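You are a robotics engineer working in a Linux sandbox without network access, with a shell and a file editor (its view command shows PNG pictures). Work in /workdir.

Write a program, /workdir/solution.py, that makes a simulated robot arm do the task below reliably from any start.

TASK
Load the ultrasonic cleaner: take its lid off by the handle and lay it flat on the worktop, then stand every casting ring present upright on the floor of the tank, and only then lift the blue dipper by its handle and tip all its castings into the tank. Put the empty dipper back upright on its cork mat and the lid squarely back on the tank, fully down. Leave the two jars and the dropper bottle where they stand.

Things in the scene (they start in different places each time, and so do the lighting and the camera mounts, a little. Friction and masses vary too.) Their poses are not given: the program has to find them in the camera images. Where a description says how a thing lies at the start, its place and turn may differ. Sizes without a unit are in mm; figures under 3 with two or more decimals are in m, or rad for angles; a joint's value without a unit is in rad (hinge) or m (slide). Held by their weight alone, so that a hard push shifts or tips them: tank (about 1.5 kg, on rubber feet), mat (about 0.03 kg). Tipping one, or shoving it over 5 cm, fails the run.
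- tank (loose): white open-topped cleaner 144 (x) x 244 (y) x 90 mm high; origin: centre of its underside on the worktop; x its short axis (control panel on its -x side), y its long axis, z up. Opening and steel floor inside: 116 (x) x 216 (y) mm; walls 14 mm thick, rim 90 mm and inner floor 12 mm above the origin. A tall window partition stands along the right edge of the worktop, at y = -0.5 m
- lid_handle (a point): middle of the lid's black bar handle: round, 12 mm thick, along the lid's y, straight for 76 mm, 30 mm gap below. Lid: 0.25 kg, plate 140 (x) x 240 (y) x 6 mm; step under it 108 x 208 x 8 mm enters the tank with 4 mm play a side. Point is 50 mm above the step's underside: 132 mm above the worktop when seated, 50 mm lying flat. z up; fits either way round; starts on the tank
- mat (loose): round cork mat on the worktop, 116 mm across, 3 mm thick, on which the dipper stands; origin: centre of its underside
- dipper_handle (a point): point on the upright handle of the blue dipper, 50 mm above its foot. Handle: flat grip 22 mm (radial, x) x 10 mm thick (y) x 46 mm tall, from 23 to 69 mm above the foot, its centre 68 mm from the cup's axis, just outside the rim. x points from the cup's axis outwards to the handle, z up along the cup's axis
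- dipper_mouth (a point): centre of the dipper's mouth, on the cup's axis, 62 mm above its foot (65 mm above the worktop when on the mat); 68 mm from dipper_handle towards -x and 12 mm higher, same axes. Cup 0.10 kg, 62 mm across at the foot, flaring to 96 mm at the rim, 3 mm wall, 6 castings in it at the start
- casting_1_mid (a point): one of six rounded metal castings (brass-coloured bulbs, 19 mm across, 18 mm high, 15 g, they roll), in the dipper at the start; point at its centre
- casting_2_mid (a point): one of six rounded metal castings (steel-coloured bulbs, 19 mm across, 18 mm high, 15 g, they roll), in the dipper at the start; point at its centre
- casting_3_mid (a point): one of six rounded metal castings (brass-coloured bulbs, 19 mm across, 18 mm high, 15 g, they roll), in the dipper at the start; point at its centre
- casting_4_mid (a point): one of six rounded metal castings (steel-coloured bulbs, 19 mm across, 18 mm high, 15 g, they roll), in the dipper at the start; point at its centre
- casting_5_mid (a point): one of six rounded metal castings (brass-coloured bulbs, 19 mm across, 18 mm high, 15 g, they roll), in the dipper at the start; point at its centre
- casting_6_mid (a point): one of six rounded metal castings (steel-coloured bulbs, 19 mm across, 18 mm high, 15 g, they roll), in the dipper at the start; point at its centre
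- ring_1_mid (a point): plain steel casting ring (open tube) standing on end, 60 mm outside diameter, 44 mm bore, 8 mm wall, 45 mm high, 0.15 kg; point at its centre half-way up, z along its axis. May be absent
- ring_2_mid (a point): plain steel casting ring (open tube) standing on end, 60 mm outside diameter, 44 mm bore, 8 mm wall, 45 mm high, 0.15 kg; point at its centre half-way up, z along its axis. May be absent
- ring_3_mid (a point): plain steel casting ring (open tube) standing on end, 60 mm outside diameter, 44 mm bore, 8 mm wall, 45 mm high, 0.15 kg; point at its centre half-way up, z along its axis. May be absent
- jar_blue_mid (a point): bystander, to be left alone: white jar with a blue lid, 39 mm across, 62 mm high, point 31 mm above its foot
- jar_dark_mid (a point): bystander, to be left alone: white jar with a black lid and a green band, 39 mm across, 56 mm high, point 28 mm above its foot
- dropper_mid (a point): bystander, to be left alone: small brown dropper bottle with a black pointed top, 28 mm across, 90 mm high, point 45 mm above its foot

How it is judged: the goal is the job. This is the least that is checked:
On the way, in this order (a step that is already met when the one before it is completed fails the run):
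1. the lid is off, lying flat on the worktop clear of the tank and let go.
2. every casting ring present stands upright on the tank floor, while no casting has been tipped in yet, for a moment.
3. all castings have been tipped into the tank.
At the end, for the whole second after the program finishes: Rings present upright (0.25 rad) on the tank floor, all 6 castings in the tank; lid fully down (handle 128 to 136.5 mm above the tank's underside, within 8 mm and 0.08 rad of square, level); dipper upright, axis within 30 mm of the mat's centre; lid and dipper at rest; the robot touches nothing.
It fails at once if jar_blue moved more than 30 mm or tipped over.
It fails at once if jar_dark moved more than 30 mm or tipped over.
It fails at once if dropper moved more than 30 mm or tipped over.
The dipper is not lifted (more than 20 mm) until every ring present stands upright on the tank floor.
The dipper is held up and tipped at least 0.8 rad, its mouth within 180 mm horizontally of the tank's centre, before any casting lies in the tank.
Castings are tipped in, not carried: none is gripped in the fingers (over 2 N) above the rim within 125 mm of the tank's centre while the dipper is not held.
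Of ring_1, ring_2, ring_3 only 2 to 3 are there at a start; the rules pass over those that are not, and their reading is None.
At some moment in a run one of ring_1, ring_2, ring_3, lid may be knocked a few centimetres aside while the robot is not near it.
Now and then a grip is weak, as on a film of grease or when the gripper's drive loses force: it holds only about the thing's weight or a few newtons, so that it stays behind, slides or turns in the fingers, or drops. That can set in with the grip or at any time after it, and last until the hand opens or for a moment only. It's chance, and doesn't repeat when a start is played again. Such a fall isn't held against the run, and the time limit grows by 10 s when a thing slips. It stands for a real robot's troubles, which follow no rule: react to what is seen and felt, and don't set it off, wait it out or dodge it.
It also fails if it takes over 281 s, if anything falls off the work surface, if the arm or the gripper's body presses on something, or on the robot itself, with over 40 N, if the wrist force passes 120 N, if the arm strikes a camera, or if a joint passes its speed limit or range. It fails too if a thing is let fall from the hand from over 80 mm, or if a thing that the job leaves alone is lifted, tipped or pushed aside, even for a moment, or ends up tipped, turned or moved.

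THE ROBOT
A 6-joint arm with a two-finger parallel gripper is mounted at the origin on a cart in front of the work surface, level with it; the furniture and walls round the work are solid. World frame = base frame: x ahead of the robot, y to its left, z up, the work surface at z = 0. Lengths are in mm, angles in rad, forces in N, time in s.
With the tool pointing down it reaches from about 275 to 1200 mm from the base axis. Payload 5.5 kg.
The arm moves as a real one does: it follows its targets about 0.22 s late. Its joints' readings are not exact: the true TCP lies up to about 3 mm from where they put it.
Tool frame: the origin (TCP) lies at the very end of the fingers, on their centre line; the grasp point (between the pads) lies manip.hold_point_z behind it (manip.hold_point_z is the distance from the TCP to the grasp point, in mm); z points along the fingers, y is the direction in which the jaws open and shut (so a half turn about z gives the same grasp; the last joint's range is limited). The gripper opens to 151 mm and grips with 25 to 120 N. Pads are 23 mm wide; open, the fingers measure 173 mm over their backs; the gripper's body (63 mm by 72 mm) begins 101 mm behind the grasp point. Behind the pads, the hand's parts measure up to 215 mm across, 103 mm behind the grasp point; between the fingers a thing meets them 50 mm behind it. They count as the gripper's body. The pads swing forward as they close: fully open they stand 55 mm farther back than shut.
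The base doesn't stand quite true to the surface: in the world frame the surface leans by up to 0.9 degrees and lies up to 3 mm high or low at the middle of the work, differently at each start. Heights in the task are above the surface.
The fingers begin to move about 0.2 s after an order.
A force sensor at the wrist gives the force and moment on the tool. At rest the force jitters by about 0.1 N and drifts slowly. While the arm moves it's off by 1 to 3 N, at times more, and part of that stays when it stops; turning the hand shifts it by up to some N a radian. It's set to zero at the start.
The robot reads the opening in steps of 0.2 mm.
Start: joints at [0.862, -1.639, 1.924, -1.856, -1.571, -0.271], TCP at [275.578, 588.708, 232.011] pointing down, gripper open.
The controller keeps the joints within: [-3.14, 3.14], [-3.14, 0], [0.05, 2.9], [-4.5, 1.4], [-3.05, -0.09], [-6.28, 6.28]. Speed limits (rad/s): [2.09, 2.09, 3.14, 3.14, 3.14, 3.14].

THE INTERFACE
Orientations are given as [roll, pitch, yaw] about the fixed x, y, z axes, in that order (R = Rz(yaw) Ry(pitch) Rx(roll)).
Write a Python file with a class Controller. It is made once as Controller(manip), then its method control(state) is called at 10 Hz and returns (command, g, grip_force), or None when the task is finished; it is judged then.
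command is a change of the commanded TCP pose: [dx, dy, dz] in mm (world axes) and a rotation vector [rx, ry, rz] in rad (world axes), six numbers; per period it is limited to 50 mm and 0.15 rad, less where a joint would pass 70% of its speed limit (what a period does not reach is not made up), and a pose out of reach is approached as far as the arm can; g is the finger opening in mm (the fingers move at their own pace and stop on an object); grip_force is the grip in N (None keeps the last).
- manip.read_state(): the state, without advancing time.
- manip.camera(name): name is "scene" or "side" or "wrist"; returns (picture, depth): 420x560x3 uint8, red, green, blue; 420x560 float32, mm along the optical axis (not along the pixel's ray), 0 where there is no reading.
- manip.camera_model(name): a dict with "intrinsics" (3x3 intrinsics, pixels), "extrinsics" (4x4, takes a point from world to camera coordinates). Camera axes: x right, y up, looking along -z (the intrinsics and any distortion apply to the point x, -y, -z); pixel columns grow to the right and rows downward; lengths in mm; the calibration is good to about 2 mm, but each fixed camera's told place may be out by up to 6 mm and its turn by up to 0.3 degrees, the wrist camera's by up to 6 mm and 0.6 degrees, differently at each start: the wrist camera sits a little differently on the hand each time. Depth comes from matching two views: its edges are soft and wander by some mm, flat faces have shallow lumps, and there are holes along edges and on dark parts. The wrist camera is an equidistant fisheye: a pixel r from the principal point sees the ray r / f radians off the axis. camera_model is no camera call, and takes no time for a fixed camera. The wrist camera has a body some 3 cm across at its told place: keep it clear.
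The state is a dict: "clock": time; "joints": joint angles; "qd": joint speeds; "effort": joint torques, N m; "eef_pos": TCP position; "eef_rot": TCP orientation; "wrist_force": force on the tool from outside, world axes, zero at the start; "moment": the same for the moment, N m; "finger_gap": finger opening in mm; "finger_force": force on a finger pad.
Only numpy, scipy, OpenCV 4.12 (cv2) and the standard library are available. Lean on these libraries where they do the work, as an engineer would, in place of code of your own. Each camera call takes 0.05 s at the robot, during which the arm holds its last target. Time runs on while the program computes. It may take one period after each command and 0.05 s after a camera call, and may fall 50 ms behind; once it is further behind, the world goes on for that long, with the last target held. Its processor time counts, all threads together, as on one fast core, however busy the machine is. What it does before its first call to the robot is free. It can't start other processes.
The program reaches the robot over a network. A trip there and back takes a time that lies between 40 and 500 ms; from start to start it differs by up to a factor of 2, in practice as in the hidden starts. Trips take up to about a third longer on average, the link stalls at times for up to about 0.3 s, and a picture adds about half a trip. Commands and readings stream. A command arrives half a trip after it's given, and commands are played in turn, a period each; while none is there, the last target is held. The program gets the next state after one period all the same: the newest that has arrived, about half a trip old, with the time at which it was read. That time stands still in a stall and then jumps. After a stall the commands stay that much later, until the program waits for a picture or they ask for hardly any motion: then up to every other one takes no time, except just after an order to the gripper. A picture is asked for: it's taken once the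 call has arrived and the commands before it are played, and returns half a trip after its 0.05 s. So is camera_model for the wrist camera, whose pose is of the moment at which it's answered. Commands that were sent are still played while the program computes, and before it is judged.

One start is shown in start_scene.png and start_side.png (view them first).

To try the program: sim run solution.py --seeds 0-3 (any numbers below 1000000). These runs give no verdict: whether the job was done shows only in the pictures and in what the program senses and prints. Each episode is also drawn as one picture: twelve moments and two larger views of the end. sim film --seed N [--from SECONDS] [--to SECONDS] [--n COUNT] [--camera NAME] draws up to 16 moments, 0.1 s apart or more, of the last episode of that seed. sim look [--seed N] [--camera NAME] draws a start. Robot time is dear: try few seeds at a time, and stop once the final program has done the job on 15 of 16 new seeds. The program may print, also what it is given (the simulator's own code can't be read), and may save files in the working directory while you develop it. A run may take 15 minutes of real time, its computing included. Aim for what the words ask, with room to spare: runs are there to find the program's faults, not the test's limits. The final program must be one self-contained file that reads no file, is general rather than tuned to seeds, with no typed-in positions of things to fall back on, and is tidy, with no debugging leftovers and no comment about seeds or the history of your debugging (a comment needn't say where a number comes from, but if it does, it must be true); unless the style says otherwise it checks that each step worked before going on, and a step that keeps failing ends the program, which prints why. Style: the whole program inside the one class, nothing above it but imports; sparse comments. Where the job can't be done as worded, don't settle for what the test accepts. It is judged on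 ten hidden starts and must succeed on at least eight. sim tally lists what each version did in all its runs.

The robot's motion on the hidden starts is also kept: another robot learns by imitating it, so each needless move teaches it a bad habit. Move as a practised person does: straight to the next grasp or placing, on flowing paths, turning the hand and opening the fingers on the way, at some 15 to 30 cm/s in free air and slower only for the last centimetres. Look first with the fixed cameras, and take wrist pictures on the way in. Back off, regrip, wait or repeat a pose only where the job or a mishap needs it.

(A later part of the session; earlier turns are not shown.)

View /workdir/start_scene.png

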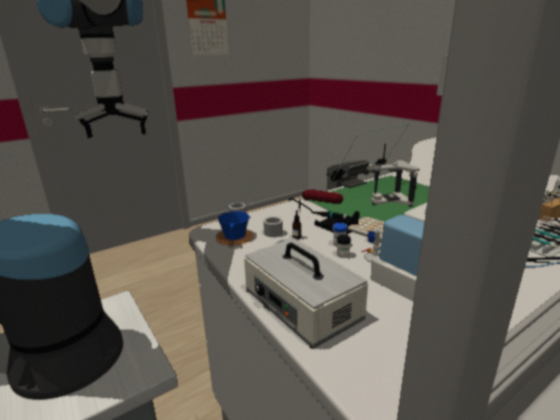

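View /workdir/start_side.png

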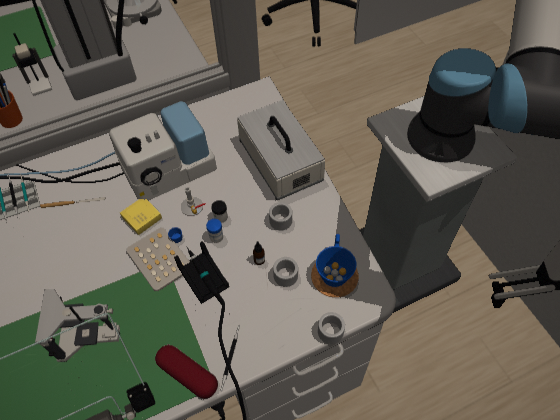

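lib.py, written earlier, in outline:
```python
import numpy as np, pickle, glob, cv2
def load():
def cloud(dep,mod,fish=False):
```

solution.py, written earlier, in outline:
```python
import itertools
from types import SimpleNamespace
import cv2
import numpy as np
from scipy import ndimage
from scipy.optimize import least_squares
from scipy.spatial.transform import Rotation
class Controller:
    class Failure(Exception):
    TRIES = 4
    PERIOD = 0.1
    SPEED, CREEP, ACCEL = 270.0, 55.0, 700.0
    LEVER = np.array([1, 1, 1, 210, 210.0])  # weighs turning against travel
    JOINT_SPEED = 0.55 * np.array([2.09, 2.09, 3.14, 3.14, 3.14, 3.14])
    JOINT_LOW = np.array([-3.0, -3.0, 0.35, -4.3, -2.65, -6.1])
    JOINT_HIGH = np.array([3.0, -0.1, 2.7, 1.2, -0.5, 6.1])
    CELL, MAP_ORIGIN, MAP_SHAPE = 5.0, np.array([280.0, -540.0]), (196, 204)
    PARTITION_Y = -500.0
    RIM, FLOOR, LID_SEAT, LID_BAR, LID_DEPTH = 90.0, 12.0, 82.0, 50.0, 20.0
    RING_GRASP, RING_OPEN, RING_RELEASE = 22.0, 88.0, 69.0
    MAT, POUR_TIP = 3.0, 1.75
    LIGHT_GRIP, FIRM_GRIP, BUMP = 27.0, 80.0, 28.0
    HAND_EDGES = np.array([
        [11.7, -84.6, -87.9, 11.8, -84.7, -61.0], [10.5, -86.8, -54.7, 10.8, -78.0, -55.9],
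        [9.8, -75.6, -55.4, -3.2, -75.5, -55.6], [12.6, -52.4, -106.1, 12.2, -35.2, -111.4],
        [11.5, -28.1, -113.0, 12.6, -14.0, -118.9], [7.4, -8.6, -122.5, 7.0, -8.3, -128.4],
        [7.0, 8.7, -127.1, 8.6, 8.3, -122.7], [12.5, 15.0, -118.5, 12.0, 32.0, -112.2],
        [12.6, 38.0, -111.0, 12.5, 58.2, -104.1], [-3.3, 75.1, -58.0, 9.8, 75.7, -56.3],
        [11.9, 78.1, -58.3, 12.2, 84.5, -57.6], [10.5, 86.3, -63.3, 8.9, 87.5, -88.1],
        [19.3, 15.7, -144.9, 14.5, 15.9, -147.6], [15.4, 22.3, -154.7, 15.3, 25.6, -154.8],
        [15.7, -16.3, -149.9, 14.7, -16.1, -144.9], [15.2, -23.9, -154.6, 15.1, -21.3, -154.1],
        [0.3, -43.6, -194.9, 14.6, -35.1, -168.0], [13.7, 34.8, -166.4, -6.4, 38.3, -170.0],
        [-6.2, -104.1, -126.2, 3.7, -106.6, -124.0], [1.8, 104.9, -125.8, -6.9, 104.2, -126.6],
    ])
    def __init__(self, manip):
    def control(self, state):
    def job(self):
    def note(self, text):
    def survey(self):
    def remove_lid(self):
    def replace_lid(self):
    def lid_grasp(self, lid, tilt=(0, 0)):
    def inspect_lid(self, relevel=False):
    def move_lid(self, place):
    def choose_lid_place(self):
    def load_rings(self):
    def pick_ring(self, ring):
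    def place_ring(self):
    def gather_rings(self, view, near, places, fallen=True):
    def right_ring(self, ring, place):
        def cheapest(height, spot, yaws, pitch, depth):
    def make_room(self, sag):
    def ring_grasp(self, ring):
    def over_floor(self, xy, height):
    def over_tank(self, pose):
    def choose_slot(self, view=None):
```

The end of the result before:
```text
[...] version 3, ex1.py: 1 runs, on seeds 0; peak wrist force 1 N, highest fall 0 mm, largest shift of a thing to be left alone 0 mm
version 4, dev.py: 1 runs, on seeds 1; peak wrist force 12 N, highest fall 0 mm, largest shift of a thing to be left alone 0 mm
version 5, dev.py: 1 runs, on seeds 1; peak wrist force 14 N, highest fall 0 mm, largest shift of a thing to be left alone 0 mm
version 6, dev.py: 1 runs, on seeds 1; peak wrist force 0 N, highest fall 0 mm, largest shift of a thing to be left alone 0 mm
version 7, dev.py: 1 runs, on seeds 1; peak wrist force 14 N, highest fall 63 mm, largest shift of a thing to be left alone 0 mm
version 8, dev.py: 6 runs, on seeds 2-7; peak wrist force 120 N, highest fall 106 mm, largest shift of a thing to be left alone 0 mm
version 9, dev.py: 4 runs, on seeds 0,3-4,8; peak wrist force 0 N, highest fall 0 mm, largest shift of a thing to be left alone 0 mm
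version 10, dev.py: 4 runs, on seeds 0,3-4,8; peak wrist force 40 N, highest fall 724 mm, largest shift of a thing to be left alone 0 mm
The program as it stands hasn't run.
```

```bash
cd /workdir && cat lib.py; ls; ls d | wc -l; cat off1.py | head -40
```

View /workdir/start_scene.png

View /workdir/start_side.png

```text
import numpy as np, pickle, glob, cv2
K0=[-397.40,-414.12,-407.92,-404.91,-410.86,-404.05,-402.93,-406.13,-412.924,-394.387,-410.913,-391.923,-404.924,-409.492,-409.058,-407.818,-404.013,-405.949,-400.998,-402.736,-407.936,-404.938,-401.225,-404.840,-406.771,-406.978,-390.878,-409.979,]
def load():
    o={}
    for f in glob.glob('/workdir/d/cap_*.pkl'):
        d=pickle.load(open(f,'rb'))
        i=int(np.argmin(np.abs(np.array(K0)-d['scene'][2]['extrinsics'][0,3]))); o[i]=d
    return [o[i] for i in sorted(o)]
def cloud(dep,mod,fish=False):
    K=mod['intrinsics'];v,u=np.mgrid[:420,:560]
    x=(u-K[0,2])/K[0,0];y=(v-K[1,2])/K[1,1]
    if fish:
        r=np.hypot(x,y)+1e-9;s=np.tan(r)/r;x=x*s;y=y*s
    p=np.stack([x*dep,-y*dep,-dep],-1)
    T=np.linalg.inv(mod['extrinsics'])
    return p@T[:3,:3].T+T[:3,3]
def ortho(P,C,x0=250,x1=950,y0=-550,y1=450,s=1,r=1):
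    W=int((y1-y0)*s);H=int((x1-x0)*s)
    im=np.zeros((H,W,3),np.uint8);h=np.full((H,W),-50.)
    k=(P[:,2]>-30)&(P[:,2]<250);P=P[k];C=C[k]
    o=np.argsort(P[:,2]);P=P[o];C=C[o]
    for dr in range(-r,r+1):
      for dc in range(-r,r+1):
        R=((x1-P[:,0])*s).astype(int)+dr;Cc=((y1-P[:,1])*s).astype(int)+dc
        k=(R>=0)&(R<H)&(Cc>=0)&(Cc<W)
        R=R[k];Cc=Cc[k];z=P[k,2];c=C[k];k=z>h[R,Cc]
        h[R[k],Cc[k]]=z[k];im[R[k],Cc[k]]=c[k]
    hc=cv2.applyColorMap(np.clip((h+10)*1.7,0,255).astype(np.uint8),cv2.COLORMAP_TURBO)
    im=im[...,::-1].copy()
    for I in (im,hc):
        for x in range(int(np.ceil(x0/100))*100,int(x1),100):
            cv2.line(I,(0,int((x1-x)*s)),(12,int((x1-x)*s)),(255,255,0));cv2.putText(I,str(x),(14,int((x1-x)*s)+4),0,.4,(255,255,0))
        for y in range(int(np.ceil(y0/100))*100,int(y1),100):
            cv2.line(I,(int((y1-y)*s),H),(int((y1-y)*s),H-12),(255,255,0));cv2.putText(I,str(y),(int((y1-y)*s)-12,H-14),0,.4,(255,255,0))
    return im,hc
a.png
a7.png
all.log
b.png
cal.py
cal2.py
cap.py
d
dev.py
devtail.py
dry.py
dryx.py
e2.py
ed.py
ex1.py
go.sh
ks
last.log
lib.py
log
modes.json
modes.py
o.png
off1.py
off2.py
peaks.py
pics
rep.py
solution.py
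start_scene.png
start_side.png
t.py
trace.py
v1.py
v1_solution.py
v2.py
v3.py
v4.py
v5.py
49
from lib import *
import solution,time,sys
np.set_printoptions(suppress=True,linewidth=150,precision=2)
class M:
    hold_point_z=18.
    def __init__(s,d):s.d=d
    def camera(s,n):return s.d[n][0]
    def camera_model(s,n):return s.d[n][2]
    def read_state(s):return s.d['st']
class C(solution.Controller):
    def dbg(s,*a,draw=None):
        if V: print('   ',*[np.round(x,2) if not isinstance(x,str) and x is not None else x for x in a])
V=len(sys.argv)>1
ims=[];hs=[]
for i,d in enumerate(load()):
    c=C(M(d));c.state=d['st'];t=time.process_time()
    try:
        c.survey();t1=time.process_time();p=c.choose_lid_place()
    except c.Failure as e: print(i,e);p=None
    print(i,'t %.2f %.2f'%(t1-t,time.process_time()-t1),c.mount[:3,3]-[98.5,16.87,-223.16],len(c.rings),p,c.choose_lean(c.dipper))
    I=cv2.applyColorMap(np.clip(c.heights*1.5,0,255).astype(np.uint8),cv2.COLORMAP_TURBO);I[c.bare]=I[c.bare]//2+100
    I=cv2.resize(I,None,fx=2,fy=2,interpolation=0)
    f=lambda xy:tuple(int(v) for v in ((np.array(xy)-c.MAP_ORIGIN)/2.5)[::-1])
    for q,col in ((c.tank,(0,0,0)),(p,(0,0,255))):
        if q is not None: cv2.polylines(I,[np.array([f(x) for x in c.to_world(c.rectangle(70,120,0)[:,0,:2],q)])],True,col)
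    for r in c.rings: cv2.circle(I,f(r[:2]),12,(0,0,255))
    cv2.circle(I,f(c.dipper[:2]),19,(0,0,0));cv2.line(I,f(c.dipper[:2]),f(c.to_world([80,0],c.dipper)),(0,0,0))
    ims.append(I[:350][::-1,::-1])
cv2.imwrite('a.png',np.vstack([np.hstack((ims+ims)[5*j:5*j+5]) for j in range(6)]))
```

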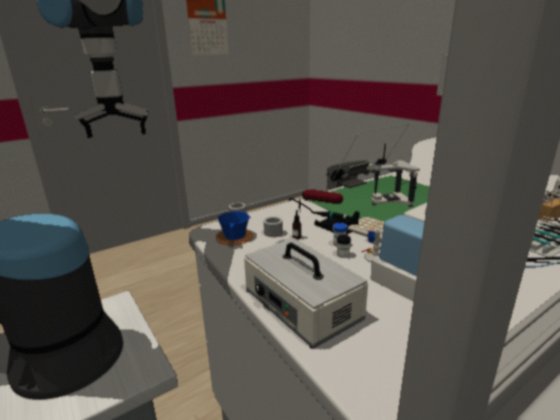

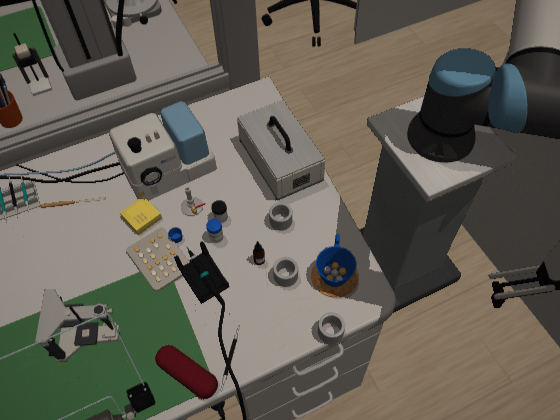

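```bash
cd /workdir && export OMP_NUM_THREADS=1 OPENBLAS_NUM_THREADS=1; cat off2.py; cat > wall.py <<'E'
from lib import *
import solution
from scipy.spatial.transform import Rotation as R
def events(f):
    o=[]
    with open(f,'rb') as h:
        while True:
            try:o.append(pickle.load(h))
            except EOFError:return o
ims=[]
for f in sorted(glob.glob('d/run_*.pkl')):
    ev=events(f);P=[];C=[];st=None;mount=None
    for k,e in enumerate(ev):
        if e[0] in('st','read'):st=e[2]
        if e[0]=='mod' and e[1]=='wrist':
            H=np.eye(4);H[:3,:3]=R.from_euler('xyz',st['eef_rot']).as_matrix();H[:3,3]=st['eef_pos']
            mod=e[2];mount=np.linalg.inv(H)@np.linalg.inv(mod['extrinsics'])
        if e[0]=='cam' and e[1]=='wrist' and mount is not None and ev[k+1][0]=='read':
            s=ev[k+1][2];H=np.eye(4);H[:3,:3]=R.from_euler('xyz',s['eef_rot']).as_matrix();H[:3,3]=s['eef_pos']
            p=cloud(e[2][1],dict(mod,extrinsics=np.linalg.inv(H@mount)),True);m=(e[2][1]>0)&(p[...,0]<-200)&(p[...,2]>550)&(abs(p[...,1])<700)
            P.append(p[m]);C.append(e[2][0][m])
    if P:
        P=np.vstack(P);print(f,len(P))
        if len(P)>500:
            I=np.zeros((140,280,3),np.uint8);col=cv2.applyColorMap(np.clip((P[:,0]+400)*1.3,0,255).astype(np.uint8)[:,None],cv2.COLORMAP_TURBO)[:,0]
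            r=((1200-P[:,2])/5).astype(int).clip(0,139);c=((P[:,1]+700)/5).astype(int).clip(0,279);o=np.argsort(P[:,0]);I[r[o],c[o]]=col[o];ims.append(I)
while len(ims)%3:ims.append(0*ims[0])
cv2.imwrite('a.png',cv2.resize(np.vstack([np.hstack(ims[j:j+3]) for j in range(0,len(ims),3)]),None,fx=2,fy=2,interpolation=0))
E
python3 wall.py
```

View /workdir/a.png

```text
from rep import *
import solution
np.set_printoptions(suppress=True,linewidth=150,precision=2)
DR=[]
class C(solution.Controller):
    def dbg(s,*a,draw=None):
        if a[0]!='ring?':print('   ',*[np.round(x,2) if not isinstance(x,str) and x is not None else x for x in a])
        if draw:
            I=cv2.resize(draw[0].rgb[...,::-1],None,fx=3,fy=3,interpolation=cv2.INTER_CUBIC)
            for p in draw[1]: cv2.circle(I,tuple((p*3+1).round().astype(int)),1,(0,0,255),-1)
            c=(draw[1].mean(0)*3).astype(int);I=cv2.getRectSubPix(I,(660,760),(float(c[0]),float(c[1])));DR.append(I)
class M:
    hold_point_z=18.
    def __init__(s,E):s.E=E
    def camera(s,n):return [e[2] for e in s.E if e[:2]==('cam',n)][0]
    def camera_model(s,n):return [e[2] for e in s.E if e[:2]==('mod',n)][0]
def setup(f):
    E=events(f);c=C(M(E));c.state=E[0][2];c.survey();V=[]
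    for i,e in enumerate(E):
        if e[0]=='cam' and e[1]=='wrist' and E[i+1][0]=='read':
            c.state=E[i+1][2];v=c.make_view('wrist',*e[2]);v.t=c.state['clock'];v.state=c.state;V.append(v)
    return c,V
def hv(v): return cv2.applyColorMap(np.clip(v.cloud[...,2]*2+10,0,255).astype(np.uint8),cv2.COLORMAP_TURBO)*v.seen[...,None].astype(np.uint8)
def show(n=3):
    while len(DR)%n: DR.append(0*DR[0])
    cv2.imwrite('/workdir/b.png',np.vstack([np.hstack(DR[i:i+n]) for i in range(0,len(DR),n)]))
d/run_397403_21985.pkl 0
d/run_402930_21162.pkl 12174
d/run_404046_21127.pkl 9981
d/run_404908_21127.pkl 15578
d/run_404908_21986.pkl 15205
d/run_406126_21176.pkl 6597
d/run_407920_21127.pkl 0
d/run_410856_21128.pkl 0
d/run_410856_21985.pkl 0
d/run_412923_21985.pkl 0
d/run_414119_19604.pkl 0
d/run_414119_19742.pkl 0
d/run_414119_20399.pkl 12457
```

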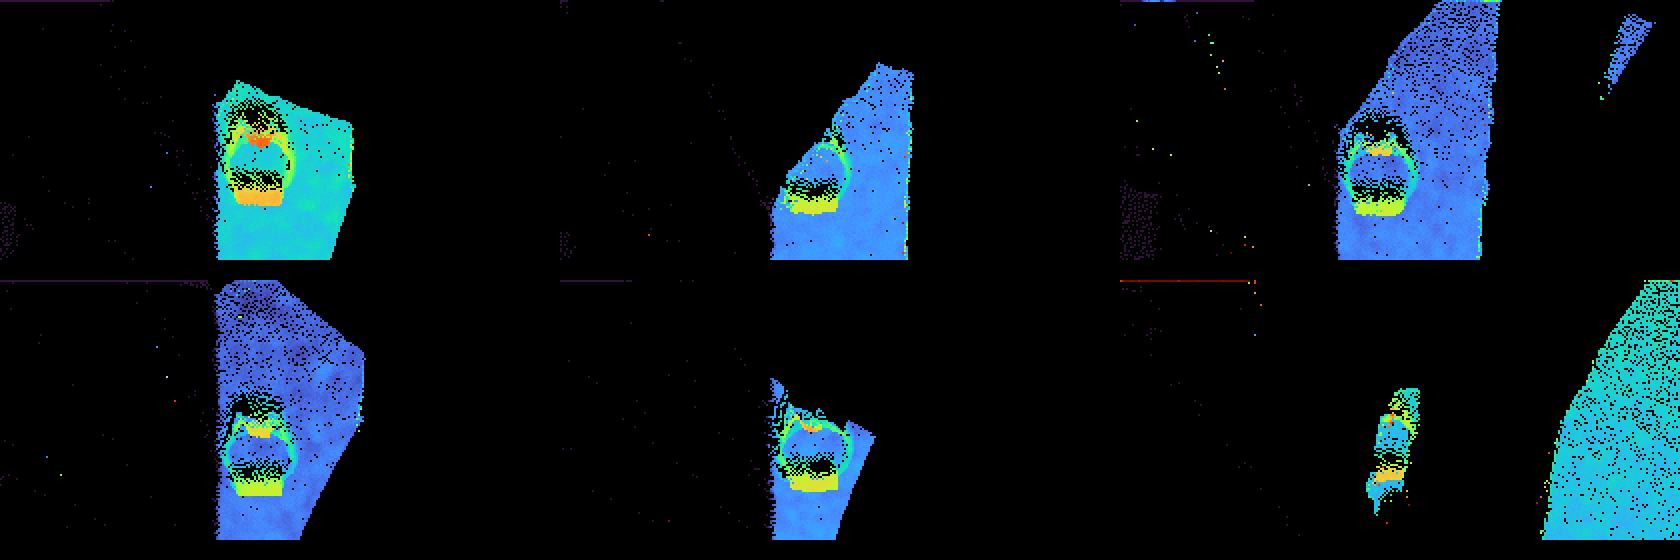

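```bash
cd /workdir && export OMP_NUM_THREADS=1 OPENBLAS_NUM_THREADS=1; cat > wall2.py <<'E'
from off2 import *
import glob
C.dbg=lambda *a,**k:None
for f in sorted(glob.glob('d/run_*.pkl')):
    c,V=setup(f);P=[]
    for v in V:
        c.state=v.state;w=c.make_view('wrist',v.rgb,v.depth,level=False)
        p=w.cloud[w.seen];P.append(p[(p[:,0]<-200)&(p[:,0]>-420)&(p[:,2]>550)&(abs(p[:,1])<400)])
    P=np.vstack(P) if P else np.zeros((0,3))
    if len(P)<500: print(f,c.wall.round());continue
    w=np.median(P[(P[:,1]>40)|(P[:,2]<640),0]);Q=P[P[:,0]>w+45]
    print(f,c.wall.round(),'wall',w.round(),'visor',np.percentile(Q,[1,99],axis=0).T.ravel().round())
    for z0,z1 in ((650,730),(790,870)):
        q=Q[(Q[:,2]>z0)&(Q[:,2]<z1)]
        print('    z',z0,[int(np.percentile(q[abs(q[:,1]-y)<8,0],90)-w) if (abs(q[:,1]-y)<8).sum()>3 else None for y in range(-150,60,15)])
E
python3 wall2.py; python3 - <<'E'
from lib import *
import solution
class M:
    hold_point_z=18.
    def __init__(s,d):s.d=d
    def camera(s,n):return s.d[n][0]
    def camera_model(s,n):return s.d[n][2]
w=[]
for d in load():
    c=solution.Controller(M(d));c.state=d['st'];c.survey();w.append(int(c.wall))
print(w)
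E
```

```text
d/run_397403_21766.pkl -362.0
d/run_397403_21985.pkl -362.0
d/run_402930_21162.pkl -360.0 wall -356.0 visor [-311. -260. -116.   13.  676.  878.]
    z 650 [None, None, 58, 74, 75, 76, 77, 76, 76, 78, 76, None, None, None]
    z 790 [None, None, 52, 63, 81, 93, 95, 97, 95, 79, 63, 56, None, None]
d/run_404046_21127.pkl -362.0 wall -361.0 visor [-316. -283. -111.  175.  592.  853.]
    z 650 [None, None, None, 72, 75, 76, 76, 76, 75, 75, 75, None, None, None]
    z 790 [None, None, None, None, None, None, None, None, None, None, 57, 52, None, None]
d/run_404908_21127.pkl -362.0 wall -361.0 visor [-315. -265. -122.  207.  632.  891.]
    z 650 [None, None, 64, 76, 76, 73, 76, 80, 80, 76, 74, None, None, None]
    z 790 [None, None, 53, 59, 86, 95, 94, 95, 93, 67, 63, 54, None, None]
d/run_404908_21763.pkl -362.0
d/run_404908_21986.pkl -362.0 wall -362.0 visor [-317. -267. -117.   11.  681.  889.]
    z 650 [None, None, 62, 73, 77, 81, 81, 81, 80, 80, 78, None, None, None]
    z 790 [None, None, 57, 66, 81, 93, 93, 94, 93, 68, 58, 52, None, None]
d/run_406126_21176.pkl -361.0 wall -362.0 visor [-316. -262. -130.    9.  675.  858.]
    z 650 [None, None, 67, 79, 78, 77, 79, 80, 79, 78, 73, None, None, None]
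    z 790 [None, 53, 56, 68, 88, 99, 99, 93, None, None, 48, 49, None, None]
d/run_407920_21127.pkl -361.0
d/run_410856_21128.pkl -357.0
d/run_410856_21763.pkl -357.0
d/run_410856_21985.pkl -357.0
d/run_412923_21763.pkl -362.0
d/run_412923_21985.pkl -362.0
d/run_414119_19604.pkl -362.0
d/run_414119_19742.pkl -362.0
d/run_414119_19995.pkl -362.0
d/run_414119_20399.pkl -362.0 wall -356.0 visor [-310. -239.  -53.  362.  636.  861.]
    z 650 [None, None, None, None, None, None, None, 74, 72, 72, 72, None, None, None]
    z 790 [None, None, None, None, None, None, None, None, None, None, 52, 52, None, None]
[-362, -362, -360, -361, -356, -362, -359, -361, -361, -358, -365, -357, -364, -363, -361, -357, -359, -361, -360, -364, -360, -362, -360, -359, -361, -360, -358, -360]
```

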